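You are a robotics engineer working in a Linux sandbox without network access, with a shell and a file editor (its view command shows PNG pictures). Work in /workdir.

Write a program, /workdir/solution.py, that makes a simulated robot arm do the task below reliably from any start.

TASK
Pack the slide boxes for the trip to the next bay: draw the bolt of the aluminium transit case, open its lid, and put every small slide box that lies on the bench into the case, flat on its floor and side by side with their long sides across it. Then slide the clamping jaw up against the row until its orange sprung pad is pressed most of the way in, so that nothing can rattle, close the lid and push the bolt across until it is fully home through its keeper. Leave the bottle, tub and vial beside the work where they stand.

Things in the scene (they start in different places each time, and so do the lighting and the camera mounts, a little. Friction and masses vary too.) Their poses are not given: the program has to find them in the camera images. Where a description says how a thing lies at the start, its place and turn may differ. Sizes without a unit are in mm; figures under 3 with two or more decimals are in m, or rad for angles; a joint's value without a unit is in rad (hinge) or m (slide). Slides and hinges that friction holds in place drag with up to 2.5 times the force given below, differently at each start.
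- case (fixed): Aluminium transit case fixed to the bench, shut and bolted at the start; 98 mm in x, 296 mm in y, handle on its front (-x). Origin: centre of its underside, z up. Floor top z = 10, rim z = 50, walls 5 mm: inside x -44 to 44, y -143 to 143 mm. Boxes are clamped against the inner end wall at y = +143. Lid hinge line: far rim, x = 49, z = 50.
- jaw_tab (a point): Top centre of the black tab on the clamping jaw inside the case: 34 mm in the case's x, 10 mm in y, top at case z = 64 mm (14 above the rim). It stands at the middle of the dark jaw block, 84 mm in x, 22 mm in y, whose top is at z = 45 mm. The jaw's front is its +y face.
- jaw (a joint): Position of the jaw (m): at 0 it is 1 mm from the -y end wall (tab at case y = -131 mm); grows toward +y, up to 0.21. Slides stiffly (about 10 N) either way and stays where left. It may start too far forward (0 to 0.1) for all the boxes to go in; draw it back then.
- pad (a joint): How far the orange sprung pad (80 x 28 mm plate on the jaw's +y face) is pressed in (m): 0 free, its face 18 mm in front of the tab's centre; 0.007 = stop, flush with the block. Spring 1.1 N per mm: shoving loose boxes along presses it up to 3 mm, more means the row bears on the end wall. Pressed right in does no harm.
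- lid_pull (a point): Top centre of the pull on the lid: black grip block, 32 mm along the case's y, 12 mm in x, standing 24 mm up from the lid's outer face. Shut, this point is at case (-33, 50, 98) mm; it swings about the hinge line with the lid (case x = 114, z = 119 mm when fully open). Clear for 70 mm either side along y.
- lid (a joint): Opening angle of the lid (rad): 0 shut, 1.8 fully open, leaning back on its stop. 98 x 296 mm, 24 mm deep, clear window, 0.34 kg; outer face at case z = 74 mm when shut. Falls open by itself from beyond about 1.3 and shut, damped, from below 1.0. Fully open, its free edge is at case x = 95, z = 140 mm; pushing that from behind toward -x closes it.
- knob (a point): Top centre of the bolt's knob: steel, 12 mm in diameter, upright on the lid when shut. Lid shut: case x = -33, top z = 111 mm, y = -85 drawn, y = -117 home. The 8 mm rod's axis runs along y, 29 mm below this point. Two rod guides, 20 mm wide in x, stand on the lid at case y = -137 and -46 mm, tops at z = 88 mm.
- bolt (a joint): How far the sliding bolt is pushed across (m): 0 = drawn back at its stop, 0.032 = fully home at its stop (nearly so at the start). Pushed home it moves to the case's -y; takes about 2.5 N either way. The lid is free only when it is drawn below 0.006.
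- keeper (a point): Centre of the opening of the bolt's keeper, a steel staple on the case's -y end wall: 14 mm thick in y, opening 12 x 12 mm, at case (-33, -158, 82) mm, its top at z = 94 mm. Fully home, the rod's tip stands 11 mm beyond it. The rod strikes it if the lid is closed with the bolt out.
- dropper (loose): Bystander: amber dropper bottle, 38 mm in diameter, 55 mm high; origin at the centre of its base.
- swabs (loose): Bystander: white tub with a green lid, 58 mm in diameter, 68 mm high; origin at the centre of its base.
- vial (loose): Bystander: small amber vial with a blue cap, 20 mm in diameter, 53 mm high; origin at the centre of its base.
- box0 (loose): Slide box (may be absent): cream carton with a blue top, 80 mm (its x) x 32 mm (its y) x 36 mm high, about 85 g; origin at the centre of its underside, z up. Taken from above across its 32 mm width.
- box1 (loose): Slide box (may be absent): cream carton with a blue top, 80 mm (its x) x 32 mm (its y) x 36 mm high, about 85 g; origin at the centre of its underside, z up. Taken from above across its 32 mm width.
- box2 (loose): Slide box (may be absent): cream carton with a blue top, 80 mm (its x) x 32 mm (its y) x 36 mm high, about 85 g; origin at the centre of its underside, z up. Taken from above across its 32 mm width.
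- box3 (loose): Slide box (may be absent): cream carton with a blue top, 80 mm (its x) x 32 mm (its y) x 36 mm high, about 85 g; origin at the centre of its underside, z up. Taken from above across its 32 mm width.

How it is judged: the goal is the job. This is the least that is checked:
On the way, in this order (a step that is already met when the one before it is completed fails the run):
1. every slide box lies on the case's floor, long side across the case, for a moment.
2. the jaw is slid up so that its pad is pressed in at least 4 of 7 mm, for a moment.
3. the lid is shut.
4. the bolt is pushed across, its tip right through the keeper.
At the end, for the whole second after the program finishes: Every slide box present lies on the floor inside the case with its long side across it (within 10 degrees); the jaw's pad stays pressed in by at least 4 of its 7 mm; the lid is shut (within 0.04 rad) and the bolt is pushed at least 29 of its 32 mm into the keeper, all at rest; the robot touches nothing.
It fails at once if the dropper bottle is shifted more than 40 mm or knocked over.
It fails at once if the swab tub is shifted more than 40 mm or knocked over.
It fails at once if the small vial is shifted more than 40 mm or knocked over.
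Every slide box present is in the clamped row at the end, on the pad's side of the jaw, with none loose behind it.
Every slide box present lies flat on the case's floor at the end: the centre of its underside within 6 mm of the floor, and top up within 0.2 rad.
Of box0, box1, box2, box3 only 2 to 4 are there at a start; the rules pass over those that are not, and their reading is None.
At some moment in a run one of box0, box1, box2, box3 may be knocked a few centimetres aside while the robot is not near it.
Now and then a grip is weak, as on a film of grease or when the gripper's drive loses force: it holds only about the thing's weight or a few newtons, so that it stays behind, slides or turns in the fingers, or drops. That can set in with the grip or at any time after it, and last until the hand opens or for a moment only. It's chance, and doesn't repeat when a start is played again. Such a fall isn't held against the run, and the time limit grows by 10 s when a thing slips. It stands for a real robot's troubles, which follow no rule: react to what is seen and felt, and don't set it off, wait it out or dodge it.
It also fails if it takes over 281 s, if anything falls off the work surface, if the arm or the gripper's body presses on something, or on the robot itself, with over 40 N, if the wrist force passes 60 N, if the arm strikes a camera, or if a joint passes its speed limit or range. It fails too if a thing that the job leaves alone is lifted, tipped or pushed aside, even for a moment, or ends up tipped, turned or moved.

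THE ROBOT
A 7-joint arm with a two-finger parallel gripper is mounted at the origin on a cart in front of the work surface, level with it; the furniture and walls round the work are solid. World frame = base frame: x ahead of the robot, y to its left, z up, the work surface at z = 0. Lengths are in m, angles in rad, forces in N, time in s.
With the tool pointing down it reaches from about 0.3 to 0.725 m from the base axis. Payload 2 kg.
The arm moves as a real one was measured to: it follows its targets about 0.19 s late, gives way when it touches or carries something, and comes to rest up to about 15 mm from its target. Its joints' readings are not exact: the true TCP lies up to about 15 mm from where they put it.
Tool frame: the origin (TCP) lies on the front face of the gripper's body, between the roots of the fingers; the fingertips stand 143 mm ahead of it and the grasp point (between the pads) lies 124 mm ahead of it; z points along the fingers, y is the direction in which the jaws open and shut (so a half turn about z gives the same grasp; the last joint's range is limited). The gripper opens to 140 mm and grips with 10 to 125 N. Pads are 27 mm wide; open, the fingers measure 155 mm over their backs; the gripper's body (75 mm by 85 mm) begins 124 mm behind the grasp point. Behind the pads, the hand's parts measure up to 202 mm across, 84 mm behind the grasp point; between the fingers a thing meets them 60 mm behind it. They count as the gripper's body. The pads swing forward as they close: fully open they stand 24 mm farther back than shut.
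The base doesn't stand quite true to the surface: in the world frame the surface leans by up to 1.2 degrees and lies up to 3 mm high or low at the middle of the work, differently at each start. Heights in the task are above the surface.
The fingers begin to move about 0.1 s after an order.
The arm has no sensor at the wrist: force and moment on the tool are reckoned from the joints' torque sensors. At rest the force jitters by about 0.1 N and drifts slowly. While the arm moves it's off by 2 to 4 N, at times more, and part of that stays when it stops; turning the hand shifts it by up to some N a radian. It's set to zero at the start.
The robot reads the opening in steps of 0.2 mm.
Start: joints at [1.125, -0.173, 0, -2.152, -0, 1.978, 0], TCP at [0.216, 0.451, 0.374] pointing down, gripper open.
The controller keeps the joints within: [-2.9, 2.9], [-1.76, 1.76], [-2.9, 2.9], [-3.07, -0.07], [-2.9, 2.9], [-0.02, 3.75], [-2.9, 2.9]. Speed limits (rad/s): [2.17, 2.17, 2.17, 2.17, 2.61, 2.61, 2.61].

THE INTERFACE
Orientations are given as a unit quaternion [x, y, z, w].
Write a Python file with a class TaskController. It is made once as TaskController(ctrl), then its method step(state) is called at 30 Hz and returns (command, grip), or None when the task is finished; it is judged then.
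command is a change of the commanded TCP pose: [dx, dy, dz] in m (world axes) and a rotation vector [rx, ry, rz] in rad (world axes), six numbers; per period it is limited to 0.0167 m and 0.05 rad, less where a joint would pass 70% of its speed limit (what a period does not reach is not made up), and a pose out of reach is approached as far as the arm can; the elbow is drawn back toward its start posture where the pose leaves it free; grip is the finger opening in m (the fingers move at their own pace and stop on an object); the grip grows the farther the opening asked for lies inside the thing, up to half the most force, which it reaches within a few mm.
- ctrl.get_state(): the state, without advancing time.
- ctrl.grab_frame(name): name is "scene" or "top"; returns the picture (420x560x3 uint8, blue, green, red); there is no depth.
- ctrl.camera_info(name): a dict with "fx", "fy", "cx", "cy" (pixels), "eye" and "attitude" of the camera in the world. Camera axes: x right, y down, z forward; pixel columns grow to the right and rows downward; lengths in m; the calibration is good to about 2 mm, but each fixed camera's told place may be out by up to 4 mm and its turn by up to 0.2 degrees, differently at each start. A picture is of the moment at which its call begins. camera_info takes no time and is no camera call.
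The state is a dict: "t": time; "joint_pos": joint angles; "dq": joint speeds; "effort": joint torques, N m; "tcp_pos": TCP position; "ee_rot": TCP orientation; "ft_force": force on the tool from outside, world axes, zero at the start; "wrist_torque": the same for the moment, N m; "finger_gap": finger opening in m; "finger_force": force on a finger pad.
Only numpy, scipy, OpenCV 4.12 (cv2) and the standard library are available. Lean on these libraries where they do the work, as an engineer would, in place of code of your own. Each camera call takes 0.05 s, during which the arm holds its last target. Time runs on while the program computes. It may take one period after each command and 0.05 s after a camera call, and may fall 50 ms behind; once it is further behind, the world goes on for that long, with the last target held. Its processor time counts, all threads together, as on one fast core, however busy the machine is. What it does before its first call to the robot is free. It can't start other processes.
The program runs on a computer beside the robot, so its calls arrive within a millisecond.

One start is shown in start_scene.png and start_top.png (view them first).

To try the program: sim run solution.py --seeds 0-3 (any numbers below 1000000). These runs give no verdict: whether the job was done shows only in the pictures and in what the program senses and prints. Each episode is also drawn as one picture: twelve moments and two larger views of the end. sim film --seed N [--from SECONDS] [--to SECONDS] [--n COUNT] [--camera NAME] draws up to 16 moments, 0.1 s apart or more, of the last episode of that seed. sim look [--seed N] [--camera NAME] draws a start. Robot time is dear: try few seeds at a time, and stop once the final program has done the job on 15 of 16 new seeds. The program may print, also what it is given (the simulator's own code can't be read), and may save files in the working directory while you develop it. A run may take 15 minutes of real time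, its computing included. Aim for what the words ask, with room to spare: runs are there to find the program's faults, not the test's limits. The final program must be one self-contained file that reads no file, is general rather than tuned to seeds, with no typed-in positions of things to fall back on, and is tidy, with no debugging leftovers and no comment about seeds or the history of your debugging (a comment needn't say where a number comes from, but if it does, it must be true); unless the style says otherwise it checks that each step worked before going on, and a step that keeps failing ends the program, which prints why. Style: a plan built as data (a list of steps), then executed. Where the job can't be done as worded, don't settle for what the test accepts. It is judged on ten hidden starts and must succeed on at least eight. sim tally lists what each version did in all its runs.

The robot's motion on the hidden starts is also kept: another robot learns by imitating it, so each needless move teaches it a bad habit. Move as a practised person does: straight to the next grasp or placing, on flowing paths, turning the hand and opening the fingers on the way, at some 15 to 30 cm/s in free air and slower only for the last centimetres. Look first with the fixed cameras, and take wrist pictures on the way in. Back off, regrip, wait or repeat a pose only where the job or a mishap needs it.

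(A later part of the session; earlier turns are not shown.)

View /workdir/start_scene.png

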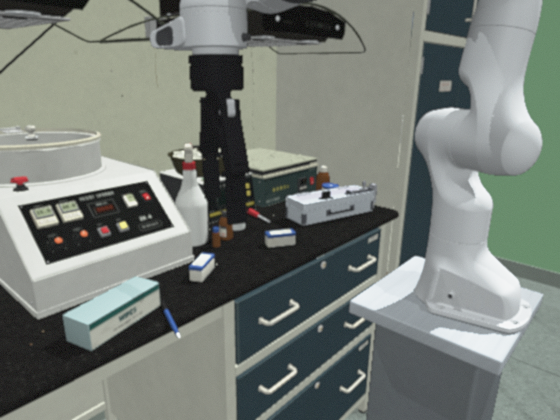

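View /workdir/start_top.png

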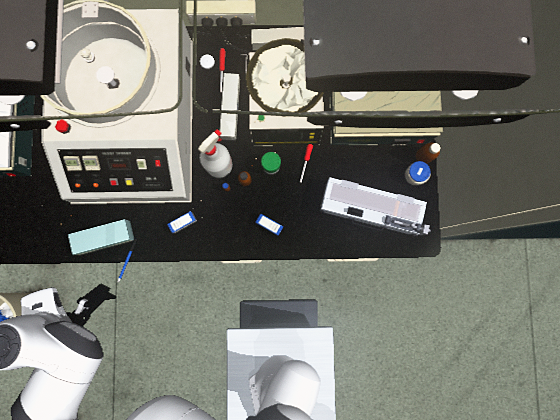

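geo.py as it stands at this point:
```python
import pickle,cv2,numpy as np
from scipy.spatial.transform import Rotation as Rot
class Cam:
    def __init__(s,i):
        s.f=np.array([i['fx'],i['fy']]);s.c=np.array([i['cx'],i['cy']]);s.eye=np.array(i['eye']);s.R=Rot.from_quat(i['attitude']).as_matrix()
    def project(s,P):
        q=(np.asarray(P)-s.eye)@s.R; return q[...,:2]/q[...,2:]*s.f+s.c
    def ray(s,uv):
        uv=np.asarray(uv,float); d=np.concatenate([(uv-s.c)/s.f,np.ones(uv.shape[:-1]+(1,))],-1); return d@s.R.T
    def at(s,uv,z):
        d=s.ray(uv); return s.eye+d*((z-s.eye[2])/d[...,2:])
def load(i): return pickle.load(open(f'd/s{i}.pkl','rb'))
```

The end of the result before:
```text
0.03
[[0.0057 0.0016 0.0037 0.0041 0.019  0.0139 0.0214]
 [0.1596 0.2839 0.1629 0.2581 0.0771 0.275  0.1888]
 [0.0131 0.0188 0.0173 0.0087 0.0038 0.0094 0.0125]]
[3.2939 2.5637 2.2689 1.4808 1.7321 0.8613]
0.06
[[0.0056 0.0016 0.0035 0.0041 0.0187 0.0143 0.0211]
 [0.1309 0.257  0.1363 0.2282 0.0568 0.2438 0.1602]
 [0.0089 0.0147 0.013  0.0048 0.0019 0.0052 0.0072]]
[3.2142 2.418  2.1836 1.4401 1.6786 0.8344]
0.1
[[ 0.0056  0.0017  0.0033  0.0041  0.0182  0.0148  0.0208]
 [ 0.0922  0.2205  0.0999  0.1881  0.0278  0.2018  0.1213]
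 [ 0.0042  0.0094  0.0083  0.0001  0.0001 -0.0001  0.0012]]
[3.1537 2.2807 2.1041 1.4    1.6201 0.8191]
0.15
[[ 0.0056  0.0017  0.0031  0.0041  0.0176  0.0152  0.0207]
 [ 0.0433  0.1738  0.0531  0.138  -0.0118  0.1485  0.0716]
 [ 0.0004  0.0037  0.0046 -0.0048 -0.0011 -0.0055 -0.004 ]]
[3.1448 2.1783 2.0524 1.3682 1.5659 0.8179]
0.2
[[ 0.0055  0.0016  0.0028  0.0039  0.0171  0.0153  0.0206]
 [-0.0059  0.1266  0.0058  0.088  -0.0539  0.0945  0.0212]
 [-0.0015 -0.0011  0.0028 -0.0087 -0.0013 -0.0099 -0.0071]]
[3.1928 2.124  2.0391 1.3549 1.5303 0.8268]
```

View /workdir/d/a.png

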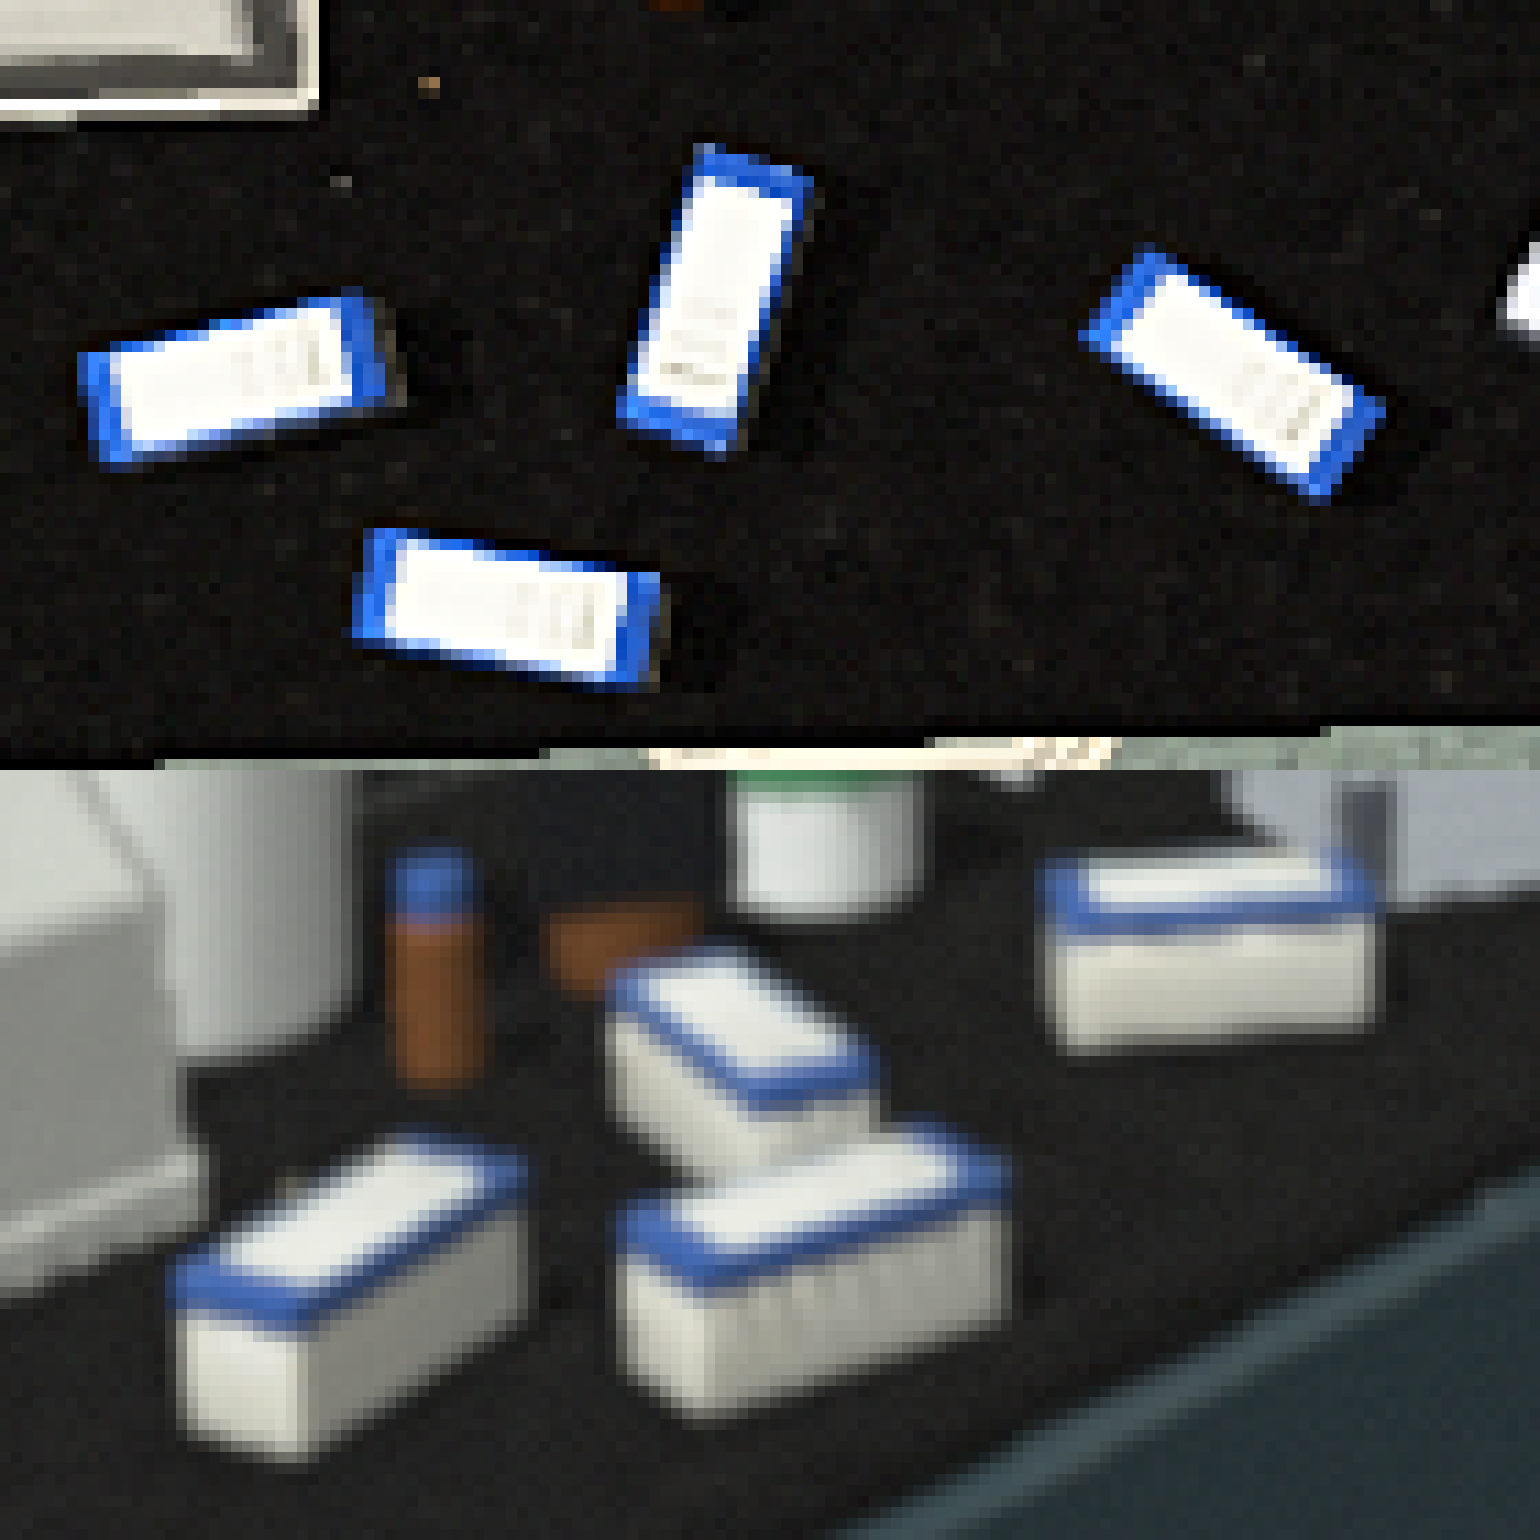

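```bash
cd /workdir; cat > solution.py <<'E'
"""Pack the slide boxes into the transit case, clamp them, shut the lid and bolt it.

The fixed cameras give the bench, the case and the boxes. Where the arm's readings put those
things is learnt on the way: from a picture of the fingertips and from the grips on knob and
pull. The job is a list of steps; each one checks its result and is retried if it fails.
"""
from collections import namedtuple

import cv2
import numpy as np
from scipy import ndimage, optimize
from scipy.spatial.transform import Rotation

cv2.setNumThreads(1)

# Case, in its own frame (m).
CASE_X, CASE_Y, INNER_X, INNER_Y = 0.049, 0.148, 0.044, 0.143
FLOOR_Z, RIM_Z, LID_Z = 0.010, 0.050, 0.074
KNOB_X, KNOB_HOME_Y, KNOB_DRAWN_Y, KNOB_WIDTH = -0.033, -0.117, -0.085, 0.012
PULL_X, PULL_Y, PULL_TOP_Z, PULL_LENGTH = -0.033, 0.050, 0.098, 0.032
LID_EDGE_OPEN_X = 0.095
TAB_BACK_Y, TAB_THICKNESS, PAD_FREE, PAD_TRAVEL = -0.131, 0.010, 0.018, 0.007
# Slide box (m).
BOX_L, BOX_W, BOX_H = 0.080, 0.032, 0.036
LABEL_L, LABEL_W, BLUE_DEPTH = 0.064, 0.026, 0.005
# Hand (m).
TIP_AHEAD, FINGER_WIDTH, FINGER_THICKNESS = 0.143, 0.027, 0.0075
# How the job is done.
FAST, NEAR, SLOW = 0.28, 0.12, 0.035    # m/s: free air, close to things, feeling for contact
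TIP_ABOVE_BASE = 0.013                  # fingertips above the underside of a held box
SLOT_GAP = 0.014                        # room for a finger beside each box as it is put in
ENTRY_LEAN = np.radians(15)             # a box enters the case near end first
CARRY_Z = 0.100                         # fingertip height at which a held box clears everything
UPRIGHT_REACH = 0.555                   # farther out the wrist leans back from the overhead rack
TRIES = 4

UP = np.array([0.0, 0.0, 1.0])


class StepFailed(Exception):
    """A step's check did not pass."""


def turn(yaw):
    c, s = np.cos(yaw), np.sin(yaw)
    return np.array([[c, -s, 0.0], [s, c, 0.0], [0.0, 0.0, 1.0]])


def wrap_half(angle):
    """The angle modulo half a turn, in [-pi/2, pi/2)."""
    return (angle + np.pi / 2) % np.pi - np.pi / 2


def block_corners(low, high):
    return np.array([[x, y, z] for x in (low[0], high[0]) for y in (low[1], high[1])
                     for z in (low[2], high[2])])


class Bench:
    """The work surface. A thing's pose on it is (x, y, yaw)."""

    def __init__(self, plane=(0.0, 0.0, 0.0)):
        self.plane = np.asarray(plane)      # z = plane . (1, x, y)

    def height(self, xy):
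        return self.plane[0] + np.asarray(xy)[..., :2] @ self.plane[1:]

    def place(self, pose, points):
        """World positions of points given in a thing's frame."""
        world = np.asarray(points, float) @ turn(pose[2]).T + [pose[0], pose[1], 0.0]
        world[..., 2] += self.height(world)
        return world

    def local(self, pose, point):
        """A world point in a thing's frame."""
        return (point - [pose[0], pose[1], self.height(point)]) @ turn(pose[2])


# ---------------------------------------------------------------------------------- vision

class Camera:
    def __init__(self, ctrl, name):
        info = ctrl.camera_info(name)
        self.ctrl, self.name = ctrl, name
        self.focal = np.array([info["fx"], info["fy"]])
        self.centre = np.array([info["cx"], info["cy"]])
        self.eye = np.array(info["eye"])
        self.axes = Rotation.from_quat(info["attitude"]).as_matrix()

    def grab(self):
        return self.ctrl.grab_frame(self.name).astype(np.float32)

    def project(self, points):
        seen = (np.asarray(points) - self.eye) @ self.axes
        return seen[..., :2] / seen[..., 2:] * self.focal + self.centre

    def gradient(self, point):
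        """Pixels moved per metre along each world axis (2 x 3)."""
        return (self.project(point + 1e-3 * np.eye(3)) - self.project(point)).T / 1e-3

    def lift(self, pixels, bench, height):
        """World points seen at these pixels, a given height above the bench."""
        flat = (np.asarray(pixels, float) - self.centre) / self.focal
        rays = np.concatenate([flat, np.ones_like(flat[..., :1])], -1) @ self.axes.T
        fall = rays[..., 2] - rays[..., :2] @ bench.plane[1:]
        return self.eye + rays * ((bench.height(self.eye) + height - self.eye[2]) / fall)[..., None]


def sample(image, pixels):
    return ndimage.map_coordinates(image, [pixels[..., 1], pixels[..., 0]], order=1, mode="nearest")


def edge_model(*edges):
    """Points along (start, end, direction toward the darker side) edges, with that direction."""
    points, darker = [], []
    for start, end, direction in edges:
        count = max(5, int(np.linalg.norm(np.subtract(end, start)) / 0.004))
        points.append(np.linspace(start, end, count))
        darker.append(np.tile(direction, (count, 1)))
    return np.vstack(points), np.vstack(darker)


LID_FROM_ABOVE = edge_model(
    ((CASE_X, -0.140, LID_Z), (CASE_X, -0.115, LID_Z), (1, 0, 0)),
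    ((CASE_X, -0.050, LID_Z), (CASE_X, 0.050, LID_Z), (1, 0, 0)),
    ((CASE_X, 0.115, LID_Z), (CASE_X, 0.140, LID_Z), (1, 0, 0)),
    ((-CASE_X, -0.030, LID_Z), (-CASE_X, 0.020, LID_Z), (-1, 0, 0)),
    ((-CASE_X, 0.080, LID_Z), (-CASE_X, 0.140, LID_Z), (-1, 0, 0)),
    ((-0.040, CASE_Y, LID_Z), (0.040, CASE_Y, LID_Z), (0, 1, 0)),
    ((-0.005, -CASE_Y, LID_Z), (0.040, -CASE_Y, LID_Z), (0, -1, 0)))
CASE_FROM_SIDE = edge_model(
    ((-CASE_X, -0.110, 0), (-CASE_X, 0.125, 0), (0, 0, -1)),
    ((-0.030, CASE_Y, 0), (0.030, CASE_Y, 0), (0, 0, -1)),
    ((CASE_X, CASE_Y, 0.035), (CASE_X, CASE_Y, 0.068), (1, 0, 0)),
    ((CASE_X, -0.140, LID_Z), (CASE_X, 0.140, LID_Z), (0, 0, 1)),
    ((-0.040, CASE_Y, LID_Z), (0.040, CASE_Y, LID_Z), (0, 0, -1)),
    ((-CASE_X, -0.030, LID_Z), (-CASE_X, 0.020, LID_Z), (0, 0, -1)),
    ((-CASE_X, 0.080, LID_Z), (-CASE_X, 0.140, LID_Z), (0, 0, -1)))


def rectangle_model(length, width, z):
    a, b = length / 2, width / 2
    return edge_model(*[((-0.85 * a, s * b, z), (0.85 * a, s * b, z), (0, s, 0)) for s in (1, -1)],
                      *[((s * a, -0.7 * b, z), (s * a, 0.7 * b, z), (s, 0, 0)) for s in (1, -1)])


def fit_edges(image, model, to_pixels, guess, reaches):
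    """Fit parameters so that to_pixels(parameters, points) lies on the picture's edges.

    Returns the parameters and the share of model points that found their edge.
    """
    points, darker = model
    params = np.append(guess, 0.0)      # the last one takes up the bloom of bright faces
    for reach in reaches:
        pixels = to_pixels(params[:-1], points)
        along = np.gradient(pixels, axis=0)
        along = np.where(np.linalg.norm(along, axis=1, keepdims=True) < 3, along, np.nan)
        normals = along[:, ::-1] * [1, -1] / np.linalg.norm(along, axis=1, keepdims=True)
        normals *= np.sign(((to_pixels(params[:-1], points + 1e-3 * darker) - pixels) * normals).sum(1))[:, None]
        usable = np.isfinite(normals[:, 0])
        normals = np.nan_to_num(normals)
        steps = np.arange(-reach, reach + 0.01, 0.25)
        profile = sample(image, pixels[:, None] + steps[None, :, None] * normals[:, None])
        drop, where = profile[:, :-4] - profile[:, 4:], steps[2:-2]
        weight = np.clip(drop, 0, None) * (np.abs(where - where[drop.argmax(1), None]) < 1.01)
        found = pixels + normals * ((weight * where).sum(1) / (weight.sum(1) + 1e-9))[:, None]
        strong = usable & (drop.max(1) > 15)
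        if strong.sum() < 2 * len(params):
            return params[:-1], 0.0

        def misses(p):
            return (((to_pixels(p[:-1], points) - found) * normals).sum(1) + p[-1])[strong]

        fit = optimize.least_squares(misses, params, loss="cauchy", f_scale=0.2 * reach,
                                     x_scale="jac", max_nfev=8)
        params = fit.x
    return params[:-1], (np.abs(fit.fun) < 0.8).sum() / usable.sum()


def bright_rectangles(mask, camera, bench, height, least_pixels):
    """(pose, length, width) of the rectangle round each blob; yaw is along the length."""
    mask = cv2.morphologyEx(mask.astype(np.uint8), cv2.MORPH_OPEN, np.ones((3, 3), np.uint8))
    for outline in cv2.findContours(mask, cv2.RETR_LIST, cv2.CHAIN_APPROX_NONE)[0]:
        if len(outline) >= least_pixels:
            world = camera.lift(outline[:, 0], bench, height)[:, :2]
            (x, y), (a, b), angle = cv2.minAreaRect((1000 * world).astype(np.float32))
            yaw = wrap_half(np.radians(angle if a > b else angle + 90))
            yield np.array([x / 1000, y / 1000, yaw]), max(a, b) / 1000, min(a, b) / 1000


def find_case(image, camera, bench):
    """Pose of the shut case in the top picture, or None."""
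    white = image.min(2)
    mask = cv2.morphologyEx((white > 150).astype(np.uint8), cv2.MORPH_CLOSE, np.ones((3, 3), np.uint8))
    best, best_share = None, 0.6
    for pose, length, width in bright_rectangles(mask, camera, bench, LID_Z, 150):
        if not (0.25 < length < 0.36 and 0.08 < width < 0.14):
            continue
        yaw = wrap_half(pose[2] + np.pi / 2)        # the handle faces the robot
        centre = pose[:2] + turn(yaw)[:2, 1] * (length / 2 - CASE_Y)
        pose, share = fit_edges(white, LID_FROM_ABOVE, lambda p, x: camera.project(bench.place(p, x)),
                                [*centre, yaw], (6, 3, 2))
        pull = sample(white, camera.project(bench.place(pose, [[PULL_X, PULL_Y, PULL_TOP_Z]])))
        if share > best_share and pull[0] < 110:
            best, best_share = pose, share
    return best


def find_boxes(image, camera, bench, base=0.0):
    """Poses of the upright boxes in the top picture: white labels with blue at both ends."""
    red, blue = image[..., 2], image[..., 0] - image[..., 2]
    top = base + BOX_H
    ends = [[s * (BOX_L + LABEL_L) / 4, y, top] for s in (1, -1) for y in (-0.008, 0, 0.008)]
    model = rectangle_model(LABEL_L, LABEL_W, top)
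    boxes = []
    for pose, length, width in bright_rectangles((red > 130) & (blue < 35), camera, bench, top, 35):
        if not (0.052 < length < 0.072 and 0.015 < width < 0.034):
            continue
        if np.mean(sample(blue, camera.project(bench.place(pose, ends))) > 40) < 0.8:
            continue
        boxes.append(fit_edges(red, model, lambda p, x: camera.project(bench.place(p, x)), pose, (2,))[0])
    return boxes


def find_tab(image, camera, bench, case):
    """Case y of the jaw's tab, from the orange pad in the top picture, or None."""
    ys = np.arange(-INNER_Y, INNER_Y, 0.001)
    grid = np.stack(np.broadcast_arrays(np.linspace(-0.012, 0.025, 14)[None], ys[:, None], 0.040), -1)
    orange = np.median(sample(image[..., 2] - image[..., 0], camera.project(bench.place(case, grid))), axis=1)
    orange = ndimage.gaussian_filter1d(orange, 2.0) - ndimage.median_filter(orange, 41)
    return ys[orange.argmax()] - (PAD_FREE - PAD_TRAVEL / 2) if orange.max() > 6 else None


def match_shape(feature, layers, reach):
    """Pixel shift and score of the best match of a drawing made of (convex outline, value) layers."""
    fine = 4
    outline = np.vstack([pixels for pixels, _ in layers])
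    low = np.floor(outline.min(0)).astype(int) - 2
    size = np.ceil(outline.max(0)).astype(int) + 3 - low
    drawing = np.zeros(size[::-1] * fine, np.float32)
    for pixels, value in layers:
        hull = cv2.convexHull(np.round(((pixels - low + 0.5) * fine - 0.5) * 16).astype(np.int32))
        cv2.fillConvexPoly(drawing, hull, value, shift=4)
    drawing = cv2.GaussianBlur(drawing, (0, 0), 0.8 * fine)
    window = cv2.getRectSubPix(np.ascontiguousarray(feature), tuple(map(int, size + 2 * reach)),
                               tuple(map(float, low + (size - 1) / 2)))
    window = cv2.resize(window, None, fx=fine, fy=fine, interpolation=cv2.INTER_CUBIC)
    _, score, _, at = cv2.minMaxLoc(cv2.matchTemplate(window, drawing, cv2.TM_CCOEFF_NORMED))
    return np.array(at) / fine - reach, score


def match_box(image, camera, bench, pose, reach=7):
    """Shift and score of a box's blue lid in the scene picture."""
    lid = block_corners((-BOX_L / 2, -BOX_W / 2, BOX_H - BLUE_DEPTH), (BOX_L / 2, BOX_W / 2, BOX_H))
    label = block_corners((-LABEL_L / 2, -LABEL_W / 2, BOX_H), (LABEL_L / 2, LABEL_W / 2, BOX_H))
    layers = [(camera.project(bench.place(pose, lid)), 1.0), (camera.project(bench.place(pose, label)), 0.0)]
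    return match_shape(np.clip(image[..., 0] - image[..., 2], 0, None), layers, reach)


def match_case(image, camera, bench, case):
    """Shift of the shut case in the scene picture, as a function of case y, and the share of edges found."""
    def shift(p, y):
        return p[:2] + np.multiply.outer(y / CASE_Y, [0.0, p[2]])

    params, share = fit_edges(image.mean(2), CASE_FROM_SIDE,
                              lambda p, x: camera.project(bench.place(case, x)) + shift(p, x[:, 1]),
                              np.zeros(3), (7, 4, 2))
    return (lambda y: shift(params, y)), share


def level_bench(image, scene, top, case, boxes):
    """The bench plane that makes the scene picture agree with poses found from above at z = 0."""
    level = Bench()
    case_shift, share = match_case(image, scene, level, case)
    marks = [(level.place(case, [0, y, RIM_Z]), case_shift(y)) for y in (-0.1, 0.1) if share > 0.4]
    for pose in boxes:
        shift, score = match_box(image, scene, level, pose)
        if score > 0.65:
            marks.append((level.place(pose, [0, 0, BOX_H]), shift))
    rows, heights = [[0.1, 0.045, 0], [0, 0.1, 0], [0, 0, 0.1]], [0.0, 0.0, 0.0]    # roughly level
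    for point, shift in marks:
        ray = (top.eye - point) / (top.eye[2] - point[2])
        rows.append([1.0, point[0], point[1]])
        heights.append(shift[1] / (scene.gradient(point) @ ray)[1])
    return Bench(np.linalg.lstsq(np.array(rows), np.array(heights), rcond=None)[0])


def match_fingers(image, background, camera, state):
    """Shift and score of the dark fingertips against the wall in the scene picture."""
    gap = state["finger_gap"]
    end = TIP_AHEAD - tip_setback(gap)
    attitude = Rotation.from_quat(state["ee_rot"])
    layers = []
    for side in (1, -1):
        finger = block_corners((-FINGER_WIDTH / 2, side * gap / 2, end - 0.035),
                               (FINGER_WIDTH / 2, side * (gap / 2 + FINGER_THICKNESS), end))
        layers.append((camera.project(state["tcp_pos"] + attitude.apply(finger)), 1.0))
    shade = np.clip(1 - image.mean(2) / (background.mean(2) + 1), 0, 1)
    return match_shape(shade, layers, 8, )


# ------------------------------------------------------------------------------------- arm

def tip_setback(gap):
    """How far the fingertips stand behind their shut position (they swing on 0.1 m links)."""
    return 0.1 * (np.sqrt(1 - 0.049 ** 2) - np.sqrt(1 - (gap / 0.2 - 0.049) ** 2))


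def hand_attitude(yaw, lean):
    """Hand pointing down; a positive lean tips the fingers toward the hand's +x."""
    return Rotation.from_euler("ZYX", [yaw, -lean, np.pi])


def tip_jacobian(joints):
    links = ((0, 0.333, 0), (0, 0, -1), (0, 0.316, 1), (0.0825, 0, 1), (-0.0825, 0.384, -1), (0, 0, 1),
             (0.088, 0.2078 + TIP_AHEAD, 1))
    origin, axes, origins, spins = np.zeros(3), np.eye(3), [], []
    for (offset, length, twist), angle in zip(links, joints):
        origin = origin + axes[:, 0] * offset
        if twist:
            axes = axes @ [[1, 0, 0], [0, 0, -twist], [0, twist, 0]]
        origin, axes = origin + axes[:, 2] * length, axes @ turn(angle)
        origins.append(origin)
        spins.append(axes[:, 2])
    return np.vstack([np.cross(spins, origin - np.array(origins)).T, np.transpose(spins)])


class Arm:
    """Leads the fingertips along smoothed paths. A hand pose is (x, y, z, yaw, lean).

    The arm is soft and its joints stick, so the command is the path plus a lead, a push
    against joint friction and a PI correction. Motions are generators that yield once a period.
    """

    PERIOD, DELAY, LEAD = 1 / 30, 0.1, 0.11
    GAIN_P, GAIN_I = 0.7, 4.0
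    TURN_RATE = 1.1
    STICTION = np.array([0.0045, 0.0015, 0.003, 0.0033, 0.012, 0.011, 0.016])      # rad
    BLEND_LAGS = np.linspace(0.0, 0.4, 13)
    BLEND_WEIGHTS = np.hanning(15)[1:-1] / np.hanning(15).sum()

    def __init__(self, state):
        self.sense(state)
        self.sent_pos, self.sent_attitude = np.array(state["tcp_pos"]), self.attitude
        self.times = [self.now]
        self.knots = [np.append(self.tip, [self.attitude.as_euler("ZYX")[0], 0.0])]
        self.trim = np.zeros(6)
        self.soft_axis = None       # the hand gives way along this direction
        self.grip = state["finger_gap"]

    def sense(self, state):
        self.state, self.now, self.gap = state, state["t"], state["finger_gap"]
        self.attitude = Rotation.from_quat(state["ee_rot"])
        self.tip = state["tcp_pos"] + self.attitude.apply(TIP_AHEAD * UP)
        self.force = np.array(state["ft_force"])

    @property
    def goal(self):
        return self.knots[-1].copy()

    def path(self, t):
        knots = np.transpose(self.knots)
        return np.array([np.interp(t - self.BLEND_LAGS, self.times, k) @ self.BLEND_WEIGHTS for k in knots])

    def command(self):
        pose, due = self.path(self.now), self.path(self.now - self.DELAY)
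        rate = (pose - self.path(self.now - self.PERIOD)) / self.PERIOD
        twist = np.append(rate[:3], rate[3] * UP - rate[4] * turn(pose[3])[:, 1])
        error = np.append(due[:3] - self.tip, (hand_attitude(*due[3:]) * self.attitude.inv()).as_rotvec())
        if self.soft_axis is not None:
            error[:3] -= self.soft_axis * (self.soft_axis @ error[:3])
            self.trim[:3] -= 0.15 * self.soft_axis * (self.soft_axis @ self.trim[:3])
        limit = np.repeat([0.06, 0.35], 3)
        self.trim = np.clip(self.trim + self.GAIN_I * self.PERIOD * error, -limit, limit)
        jacobian = tip_jacobian(self.state["joint_pos"])
        unstick = jacobian @ (self.STICTION * np.tanh(np.linalg.pinv(jacobian) @ twist / 0.02))
        extra = self.LEAD * twist + unstick + self.GAIN_P * error + self.trim
        attitude = Rotation.from_rotvec(extra[3:]) * hand_attitude(*pose[3:])
        shift = pose[:3] + extra[:3] - attitude.apply(TIP_AHEAD * UP) - self.sent_pos
        spin = (attitude * self.sent_attitude.inv()).as_rotvec()
        shift *= min(1.0, 0.016 / (np.linalg.norm(shift) + 1e-12))
        spin *= min(1.0, 0.049 / (np.linalg.norm(spin) + 1e-12))
        self.sent_pos = self.sent_pos + shift
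        self.sent_attitude = Rotation.from_rotvec(spin) * self.sent_attitude
        return np.append(shift, spin), self.grip

    def head_for(self, pose, speed):
        """Add a leg to the path."""
        last = self.goal
        swing = np.arctan2(pose[1], pose[0]) - np.arctan2(last[1], last[0])
        angle = max(abs(pose[3] - last[3]), 0.8 * abs(pose[3] - last[3] - swing), 2 * abs(pose[4] - last[4]))
        duration = max(np.linalg.norm(pose[:3] - last[:3]) / speed, angle / self.TURN_RATE, 1e-3)
        start = max(self.now, self.times[-1]) + 1e-6
        self.times = self.times[-40:] + [start, start + duration]
        self.knots = self.knots[-40:] + [last, np.array(pose, float)]

    def move(self, pose, speed):
        """Go toward a pose; returns in time for the next leg to blend in."""
        self.head_for(pose, speed)
        while self.now < self.times[-1] - self.PERIOD:
            yield

    def arrived(self):
        return self.now > self.times[-1] + self.BLEND_LAGS[-1] + self.DELAY

    def wait(self, seconds, until=lambda: False):
        end = self.now + seconds
        while self.now < end and not until():
            yield

    def line_up(self, tolerance, axes=slice(0, 2)):
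        """Let the fingertips come within a tolerance of the goal, by default seen from above."""
        yield from self.wait(1.5, lambda: np.linalg.norm((self.goal[:3] - self.tip)[axes]) < tolerance)

    def halt(self, direction):
        """End the path where the hand is and stop pressing along a direction."""
        pose = self.path(self.now - self.DELAY)
        pose[:3] += direction * (direction @ (self.tip - pose[:3]))
        self.times, self.knots = [self.now], [pose]
        self.trim[:3] -= direction * (direction @ self.trim[:3])

    def feel(self, legs, direction, limit, good_enough=lambda: False):
        """Follow (pose, speed) legs until something resists by `limit` N; returns whether it did."""
        before = self.force.copy()
        for pose, speed in legs:
            self.head_for(pose, speed)
        while not (self.arrived() or good_enough()):
            yield
            if (before - self.force) @ direction > limit:
                self.halt(direction)
                return True
        return False

    def fingers(self, opening):
        """Order an opening and wait until the fingers stand still."""
        self.grip = opening
        yield from self.wait(0.2)
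        for _ in range(40):
            gap = self.gap
            yield
            if abs(self.gap - gap) < 0.0003:
                break


class Offset:
    """Kalman estimate of (arm's reading - cameras' position) near the case."""

    def __init__(self):
        self.value, self.spread = np.zeros(3), np.diag([0.005, 0.005, 0.006]) ** 2

    def observe(self, row, reading, noise):
        self.spread += np.eye(3) * 0.0007 ** 2
        gain = self.spread @ row / (row @ self.spread @ row + noise ** 2)
        self.value = self.value + gain * (reading - row @ self.value)
        self.spread -= np.outer(gain, row @ self.spread)


# ------------------------------------------------------------------------------------- job

Step = namedtuple("Step", "name action arguments", defaults=[()])


class TaskController:
    def __init__(self, ctrl):
        self.ctrl = ctrl
        self.top, self.scene = Camera(ctrl, "top"), Camera(ctrl, "scene")
        self.arm = Arm(ctrl.get_state())
        self.offset = Offset()
        self.bench = self.case = self.tab_y = self.background = self.knob_shift = None
        self.loose, self.total = [], 0
        self.job = self.execute()

    def step(self, state):
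        self.arm.sense(state)
        try:
            next(self.job)
        except StopIteration:
            return None
        return self.arm.command()

    def make_plan(self):
        slots = [INNER_Y + BOX_W / 2 - (SLOT_GAP + BOX_W) * (i + 1) for i in range(self.total)]
        tab_clear = slots[-1] - BOX_W / 2 - SLOT_GAP - PAD_FREE
        plan = [Step("draw the bolt", self.draw_bolt), Step("open the lid", self.open_lid)]
        if self.tab_y > tab_clear:
            plan.append(Step("draw the jaw back", self.draw_jaw, (tab_clear - 0.006,)))
        plan += [Step(f"pack box {i + 1}", self.pack_box, (y,)) for i, y in enumerate(slots)]
        plan += [Step("clamp the row", self.clamp_row), Step("close the lid", self.close_lid),
                 Step("push the bolt home", self.push_bolt)]
        return plan

    def execute(self):
        if not (yield from self.attempt(Step("survey the bench", self.survey))):
            return
        for step in self.make_plan():
            if not (yield from self.attempt(step)):
                return
        print("Done: the boxes are clamped and the case is shut and bolted.")

    def attempt(self, step):
        for _ in range(TRIES):
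            try:
                yield from step.action(*step.arguments)
                return True
            except StepFailed as failure:
                print(f"{self.arm.now:.1f} s, {step.name}: {failure}")
                yield from self.back_off()
        print(f"Stopped: could not {step.name} in {TRIES} tries.")
        return False

    def back_off(self):
        arm = self.arm
        arm.soft_axis = None
        arm.halt(UP)
        yield from arm.fingers(arm.gap + 0.008)
        pose = arm.goal
        pose[2] = max(pose[2] + 0.03, 0.13)
        yield from arm.move(pose, NEAR)

    # Frames

    def at(self, x, y, z, yaw=0.0, lean=0.0):
        """Hand pose with the fingertips at a point of the case's frame."""
        tip = self.bench.place(self.case, [x, y, z]) + self.offset.value
        lean = max(lean, (tip[0] - UPRIGHT_REACH) / 0.35)
        return np.append(tip, [self.case[2] + yaw, lean])

    def tip_in_case(self):
        return self.bench.local(self.case, self.arm.tip - self.offset.value)

    def case_axis(self, index):
        return turn(self.case[2])[:, index]

    def learn(self, index, true_value, noise=0.0006):
        """The fingertips are known to be at true_value along an axis of the case."""
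        axis = self.case_axis(index)
        self.offset.observe(axis, axis @ self.offset.value + self.tip_in_case()[index] - true_value, noise)

    # Steps

    def survey(self):
        above, self.background = self.top.grab(), self.scene.grab()
        yield
        case, boxes = find_case(above, self.top, Bench()), find_boxes(above, self.top, Bench())
        if case is None or not boxes:
            raise StepFailed("the case or the boxes are not to be seen")
        self.bench = level_bench(self.background, self.scene, self.top, case, boxes)
        self.case = find_case(above, self.top, self.bench)
        self.loose = find_boxes(above, self.top, self.bench)
        self.total = len(self.loose)
        self.tab_y = find_tab(above, self.top, self.bench, self.case)
        if self.tab_y is None:
            raise StepFailed("the jaw's pad is not to be seen")
        self.knob_shift = match_case(self.background, self.scene, self.bench, self.case)[0](KNOB_HOME_Y)
        yield

    def sight_fingers(self):
        """Learn the offset across the scene camera's view from a picture of the fingertips."""
        shift, score = match_fingers(self.scene.grab(), self.background, self.scene, self.arm.state)
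        if score > 0.6:
            for row, pixels in zip(self.scene.gradient(self.arm.tip), self.knob_shift - shift):
                self.offset.observe(row, pixels, 0.4)

    def grip_fixed(self, opening, axis):
        """Close on a part of the case, letting it centre the hand."""
        self.arm.soft_axis = axis
        yield from self.arm.fingers(opening)
        yield from self.arm.wait(0.1)
        self.arm.halt(axis)

    def draw_bolt(self):
        arm, across, grip_z = self.arm, np.pi / 2, 0.096
        arm.grip = 0.046
        yield from arm.move(self.at(KNOB_X, KNOB_HOME_Y + 0.04, 0.165, across), FAST)
        yield from arm.move(self.at(KNOB_X, KNOB_HOME_Y, 0.135, across), NEAR)
        yield from arm.line_up(0.012)
        self.sight_fingers()
        if (yield from arm.feel([(self.at(KNOB_X, KNOB_HOME_Y + 0.002, 0.122, across), NEAR),
                                 (self.at(KNOB_X, KNOB_HOME_Y + 0.002, grip_z, across), 0.08)], -UP, 8,
                                lambda: self.tip_in_case()[2] < grip_z + 0.003)):
            raise StepFailed("the fingers came down on something beside the knob")
        yield from self.grip_fixed(0.0, self.case_axis(0))
        if abs(arm.gap - KNOB_WIDTH) > 0.003:
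            raise StepFailed("the knob is not between the fingers")
        self.learn(0, KNOB_X)
        start = self.tip_in_case()[1]
        stopped = yield from arm.feel([(self.at(KNOB_X, start + 0.026, grip_z, across), 0.07),
                                       (self.at(KNOB_X, start + 0.045, grip_z, across), SLOW)], self.case_axis(1), 14)
        if not stopped or self.tip_in_case()[1] - start < 0.027:
            raise StepFailed("the bolt did not reach its stop")
        yield from arm.fingers(0.030)
        arm.soft_axis = None
        yield from arm.move(self.at(KNOB_X, KNOB_DRAWN_Y, 0.130, across), NEAR)

    def open_lid(self):
        arm, pivot_z, tip_below = self.arm, PULL_TOP_Z - 0.006, 0.007
        grip_z = pivot_z - tip_below
        arm.grip = 0.056
        yield from arm.move(self.at(PULL_X, PULL_Y, 0.128), FAST)
        yield from arm.move(self.at(PULL_X, PULL_Y, 0.112), NEAR)
        yield from arm.line_up(0.008)
        if (yield from arm.feel([(self.at(PULL_X, PULL_Y, grip_z), 0.08)], -UP, 8,
                                lambda: self.tip_in_case()[2] < grip_z + 0.002)):
            raise StepFailed("the fingers came down on the pull")
        yield from self.grip_fixed(PULL_LENGTH - 0.0015, self.case_axis(1))
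        if abs(arm.gap - PULL_LENGTH) > 0.003:
            raise StepFailed("the pull is not between the fingers")
        self.learn(1, PULL_Y)
        radius, shut = np.hypot(CASE_X - PULL_X, pivot_z - RIM_Z), np.arctan2(pivot_z - RIM_Z, CASE_X - PULL_X)
        for angle in shut + np.linspace(0.1, 1.55, 16):
            arm.head_for(self.at(CASE_X - radius * np.cos(angle), PULL_Y,
                                 RIM_Z + radius * np.sin(angle) - tip_below), 0.10)
        before = arm.force.copy()
        while not arm.arrived():
            outward = (self.tip_in_case() - [CASE_X, 0, RIM_Z - tip_below]) * [1, 0, 1]
            arm.soft_axis = turn(self.case[2]) @ outward / np.linalg.norm(outward)
            yield
            if np.linalg.norm(arm.force - before) > 28:
                raise StepFailed("the lid does not come")
        arm.soft_axis = None
        yield from arm.fingers(0.054)
        yield from arm.move(self.at(0.075, PULL_Y, 0.175), NEAR)
        yield from arm.move(self.at(0.030, PULL_Y + 0.03, 0.175), FAST)

    def finger_to_tab(self, side):
        """Bring the shut fingers down beside the tab; returns their height and reach to its centre."""
        arm, reach = self.arm, side * (TAB_THICKNESS / 2 + FINGER_THICKNESS)
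        y = self.tab_y + reach + side * 0.008
        z = RIM_Z + (0.003 if y - FINGER_THICKNESS < -INNER_Y + 0.005 else -0.001)
        arm.grip = 0.0
        yield from arm.move(self.at(0, y, 0.095), FAST)
        yield from arm.move(self.at(0, y, 0.078), NEAR)
        yield from arm.line_up(0.006)
        if (yield from arm.feel([(self.at(0, y, z), 0.07)], -UP, 6, lambda: self.tip_in_case()[2] < z + 0.002)):
            z = self.tip_in_case()[2] + 0.002
            if z > 0.059:
                raise StepFailed("the fingers came down on the tab")
        return z, reach

    def draw_jaw(self, target_y):
        arm = self.arm
        z, reach = yield from self.finger_to_tab(1)
        yield from arm.feel([(self.at(0, target_y + reach, z), 0.06)], -self.case_axis(1), 36)
        yield from arm.line_up(0.003)
        self.tab_y = self.tip_in_case()[1] - reach
        if self.tab_y > target_y + 0.005:
            raise StepFailed("the jaw did not slide back")
        arm.halt(self.case_axis(1))
        yield from arm.move(self.at(0, self.tab_y + reach + 0.006, 0.075), NEAR)

    def pack_box(self, slot_y):
        arm = self.arm
        self.loose = find_boxes(self.top.grab(), self.top, self.bench)
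        self.loose = [b for b in self.loose if self.bench.local(self.case, np.append(b[:2], 0))[1] > CASE_Y]
        if not self.loose:
            raise StepFailed("no box to be seen")
        box = min(self.loose, key=lambda b: np.linalg.norm(b[:2] - self.at(0, CASE_Y, 0)[:2]))
        yield from self.pick(box)
        yield from self.put_in(slot_y)

    def pick(self, box):
        arm = self.arm
        yaw = self.case[2] + 0.3 + wrap_half(box[2] - self.case[2] - 0.3)

        def over(z):
            return np.append(self.bench.place(box, [0, 0, z]) + self.offset.value, [yaw, 0.0])

        yield from arm.move(np.append(arm.goal[:2], [max(arm.goal[2], self.at(0, 0, CARRY_Z - 0.01)[2]), *arm.goal[3:]]), FAST)
        arm.grip = 0.056
        yield from arm.move(over(CARRY_Z), FAST)
        yield from arm.move(over(0.058), 0.16)
        yield from arm.line_up(0.008)
        if (yield from arm.feel([(over(TIP_ABOVE_BASE), NEAR)], -UP, 7,
                                lambda: arm.tip[2] < over(TIP_ABOVE_BASE + 0.004)[2])):
            raise StepFailed("the fingers came down on something")
        yield from arm.fingers(BOX_W - 0.012)
        if abs(arm.gap - BOX_W) > 0.003:
            raise StepFailed("the box is not between the fingers")
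        yield from arm.move(over(CARRY_Z), 0.2)

    def put_in(self, slot_y):
        arm = self.arm

        def near_edge_at(x, z, lean):
            c, s = np.cos(lean), np.sin(lean)
            return self.at(x + BOX_L / 2 * c - TIP_ABOVE_BASE * s, slot_y, z + BOX_L / 2 * s + TIP_ABOVE_BASE * c, 0, lean)

        entry_x, entry_z = -0.033, RIM_Z - 0.011
        yield from arm.move(near_edge_at(entry_x - 0.005, 0.085, ENTRY_LEAN), FAST)
        yield from arm.move(near_edge_at(entry_x, 0.062, ENTRY_LEAN), NEAR)
        yield from arm.line_up(0.006)
        goal = near_edge_at(entry_x, entry_z, ENTRY_LEAN)
        if (yield from arm.feel([(goal, 0.08)], -UP, 7, lambda: arm.tip[2] < goal[2] + 0.010)):
            raise StepFailed("the box came down on the rim")
        if not (yield from arm.feel([(near_edge_at(entry_x - 0.024, entry_z, ENTRY_LEAN), SLOW)], -self.case_axis(0), 5)):
            raise StepFailed("the box did not meet the front wall")
        x = self.tip_in_case()[0] - BOX_L / 2 * np.cos(ENTRY_LEAN) + TIP_ABOVE_BASE * np.sin(ENTRY_LEAN) + 0.001
        landed = yield from arm.feel([(near_edge_at(x, FLOOR_Z + 0.010, 0.0), 0.08),
                                      (near_edge_at(x, FLOOR_Z - 0.014, 0.0), SLOW)], -UP, 5)
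        if not landed or self.tip_in_case()[2] > FLOOR_Z + TIP_ABOVE_BASE + 0.011:
            raise StepFailed("the box did not reach the floor")
        yield from arm.fingers(BOX_W + 0.007)
        pose = arm.goal
        pose[2] = self.at(0, slot_y, 0.07)[2]
        yield from arm.move(pose, 0.16)

    def clamp_row(self):
        arm = self.arm
        yield from arm.move(np.append(arm.goal[:2], [self.at(0, 0, 0.095)[2], *arm.goal[3:]]), FAST)
        z, reach = yield from self.finger_to_tab(-1)
        home = INNER_Y - self.total * BOX_W - (PAD_FREE - PAD_TRAVEL)
        stopped = yield from arm.feel([(self.at(0, home + reach - 0.012, z), 0.09),
                                       (self.at(0, home + reach + 0.020, z), 0.025)], self.case_axis(1), 37)
        self.tab_y = self.tip_in_case()[1] - reach
        if not stopped or abs(self.tab_y - home) > 0.005:
            raise StepFailed(f"the jaw stands {1000 * (home - self.tab_y):.0f} mm from its place")
        yield from arm.move(self.at(0, self.tab_y + reach - 0.008, 0.075), NEAR)

    def close_lid(self):
        arm, y, push_z = self.arm, -0.005, 0.124
        behind = LID_EDGE_OPEN_X + FINGER_WIDTH / 2 + 0.016
        yield from arm.move(self.at(0.015, y, 0.172), FAST)
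        yield from arm.move(self.at(behind, y, 0.172), FAST)
        yield from arm.move(self.at(behind, y, push_z), NEAR)
        yield from arm.wait(0.15)
        yield from arm.move(self.at(0.020, y, push_z), NEAR)
        yield from arm.move(self.at(KNOB_X, -0.055, 0.135), NEAR)
        yield from arm.wait(1.0)

    def push_bolt(self):
        arm, reach, z = self.arm, KNOB_WIDTH / 2 + FINGER_THICKNESS, 0.096
        yield from arm.feel([(self.at(KNOB_X, KNOB_DRAWN_Y + reach + 0.012, z), 0.08)], -UP, 8,
                            lambda: self.tip_in_case()[2] < z + 0.004)
        stopped = yield from arm.feel([(self.at(KNOB_X, KNOB_HOME_Y + reach + 0.006, z), 0.07),
                                       (self.at(KNOB_X, KNOB_HOME_Y + reach - 0.016, z), SLOW)], -self.case_axis(1), 16)
        short = self.tip_in_case()[1] - reach - KNOB_HOME_Y
        if not stopped or short > 0.005:
            raise StepFailed(f"the bolt stands {1000 * short:.0f} mm from home")
        yield from arm.move(self.at(KNOB_X, KNOB_HOME_Y + reach + 0.015, 0.125), NEAR)
        yield from arm.move(self.at(KNOB_X, KNOB_HOME_Y + reach + 0.020, 0.170), FAST)
        yield from arm.wait(1.0, arm.arrived)
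E
cat > t1.py <<'E'
import time,pickle,cv2,numpy as np,solution as S
np.set_printoptions(precision=4,suppress=True,linewidth=200)
class C:
    def __init__(s,d): s.d=d
    def camera_info(s,n): return s.d[n+'_i']
    def grab_frame(s,n): return s.d[n][0]
    def get_state(s): return s.d['st']
for i in range(8):
    c=S.TaskController(C(pickle.load(open(f'd/s{i}.pkl','rb'))));t=time.time();list(c.survey());t=time.time()-t
    f,sh=S.match_case(c.background,c.scene,c.bench,c.case)
    print(i,'%.2f'%t,c.case,c.bench.plane,'jaw %.4f'%(c.tab_y+.131),f(-.1),f(.1),round(sh,2),[(a,round(b,2)) for a,b in [S.match_box(c.background,c.scene,c.bench,p) for p in c.loose]])
    if i==4:
        log,pics,*_=pickle.load(open('d/e1.pkl','rb'))
        for st,_,im in pics[1:]: print('   ',S.match_fingers(im.astype(np.float32),c.background,c.scene,st),c.knob_shift,c.bench.height([.43,-.19]))
E
python3 t1.py
```

```text
0 0.13 [ 0.4452 -0.2165 -0.5197] [ 0.0012 -0.0021  0.0098] jaw 0.0505 [1.9858 0.0373] [ 1.9858 -0.1488] 0.75 [(array([3.25, 0.  ]), 0.95), (array([ 4.  , -0.25]), 0.96), (array([3. , 0.5]), 0.95)]
1 0.11 [ 0.5117 -0.2372 -0.2754] [ 0.0042 -0.0117  0.0022] jaw 0.0045 [-1.6915 -0.2363] [-1.6915 -0.0294] 0.77 [(array([ 0.5 , -0.25]), 0.96), (array([-0.5,  0.5]), 0.94)]
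2 0.13 [ 0.4387 -0.2145 -0.5007] [-0.0102  0.0054  0.0143] jaw 0.0525 [-0.5615  0.1631] [-0.5615 -0.1858] 0.65 [(array([1.5, 0. ]), 0.9), (array([ 1.5 , -0.25]), 0.94), (array([1.  , 0.25]), 0.97), (array([1.75, 0.25]), 0.97)]
3 0.13 [ 0.4302 -0.2212 -0.3687] [-0.0054  0.0102 -0.0039] jaw 0.0325 [-1.7258  0.295 ] [-1.7258 -0.4433] 0.77 [(array([-2.25,  0.  ]), 0.95), (array([-1.5,  0. ]), 0.95)]
4 0.10 [ 0.4444 -0.1964 -0.5038] [ 0.0072 -0.001  -0.012 ] jaw 0.0505 [-1.7693 -0.0626] [-1.7693 -0.0569] 0.77 [(array([-1.25,  0.  ]), 0.96), (array([-2.  , -0.25]), 0.96)]
    (array([-2.,  0.]), 0.753515362739563) [-1.7693 -0.063 ] 0.00910300474505017
    (array([-1.75,  0.25]), 0.704660177230835) [-1.7693 -0.063 ] 0.00910300474505017
    (array([-1.25,  1.75]), 0.7736055254936218) [-1.7693 -0.063 ] 0.00910300474505017
    (array([-2.  , -0.25]), 0.661830484867096) [-1.7693 -0.063 ] 0.00910300474505017
    (array([-1.25,  0.75]), 0.6572195887565613) [-1.7693 -0.063 ] 0.00910300474505017
5 0.10 [ 0.4447 -0.1783 -0.448 ] [ 0.0045 -0.0056  0.0093] jaw 0.0825 [-2.1584  0.0823] [-2.1584 -0.3669] 0.77 [(array([-2.  , -0.25]), 0.94), (array([-1. ,  0.5]), 0.82)]
6 0.11 [ 0.4431 -0.2123 -0.4218] [ 0.0099 -0.0085 -0.0011] jaw 0.0975 [-1.4173 -0.0633] [-1.4173 -0.1827] 0.77 [(array([-1.75,  0.  ]), 0.89), (array([-1.  ,  0.25]), 0.94), (array([-0.75,  0.5 ]), 0.72)]
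7 0.11 [ 0.4439 -0.1728 -0.4606] [-0.001  -0.0005  0.0134] jaw 0.0385 [0.7972 0.185 ] [ 0.7972 -0.383 ] 0.77 [(array([1.25, 0.  ]), 0.94), (array([2.  , 0.25]), 0.95)]
```

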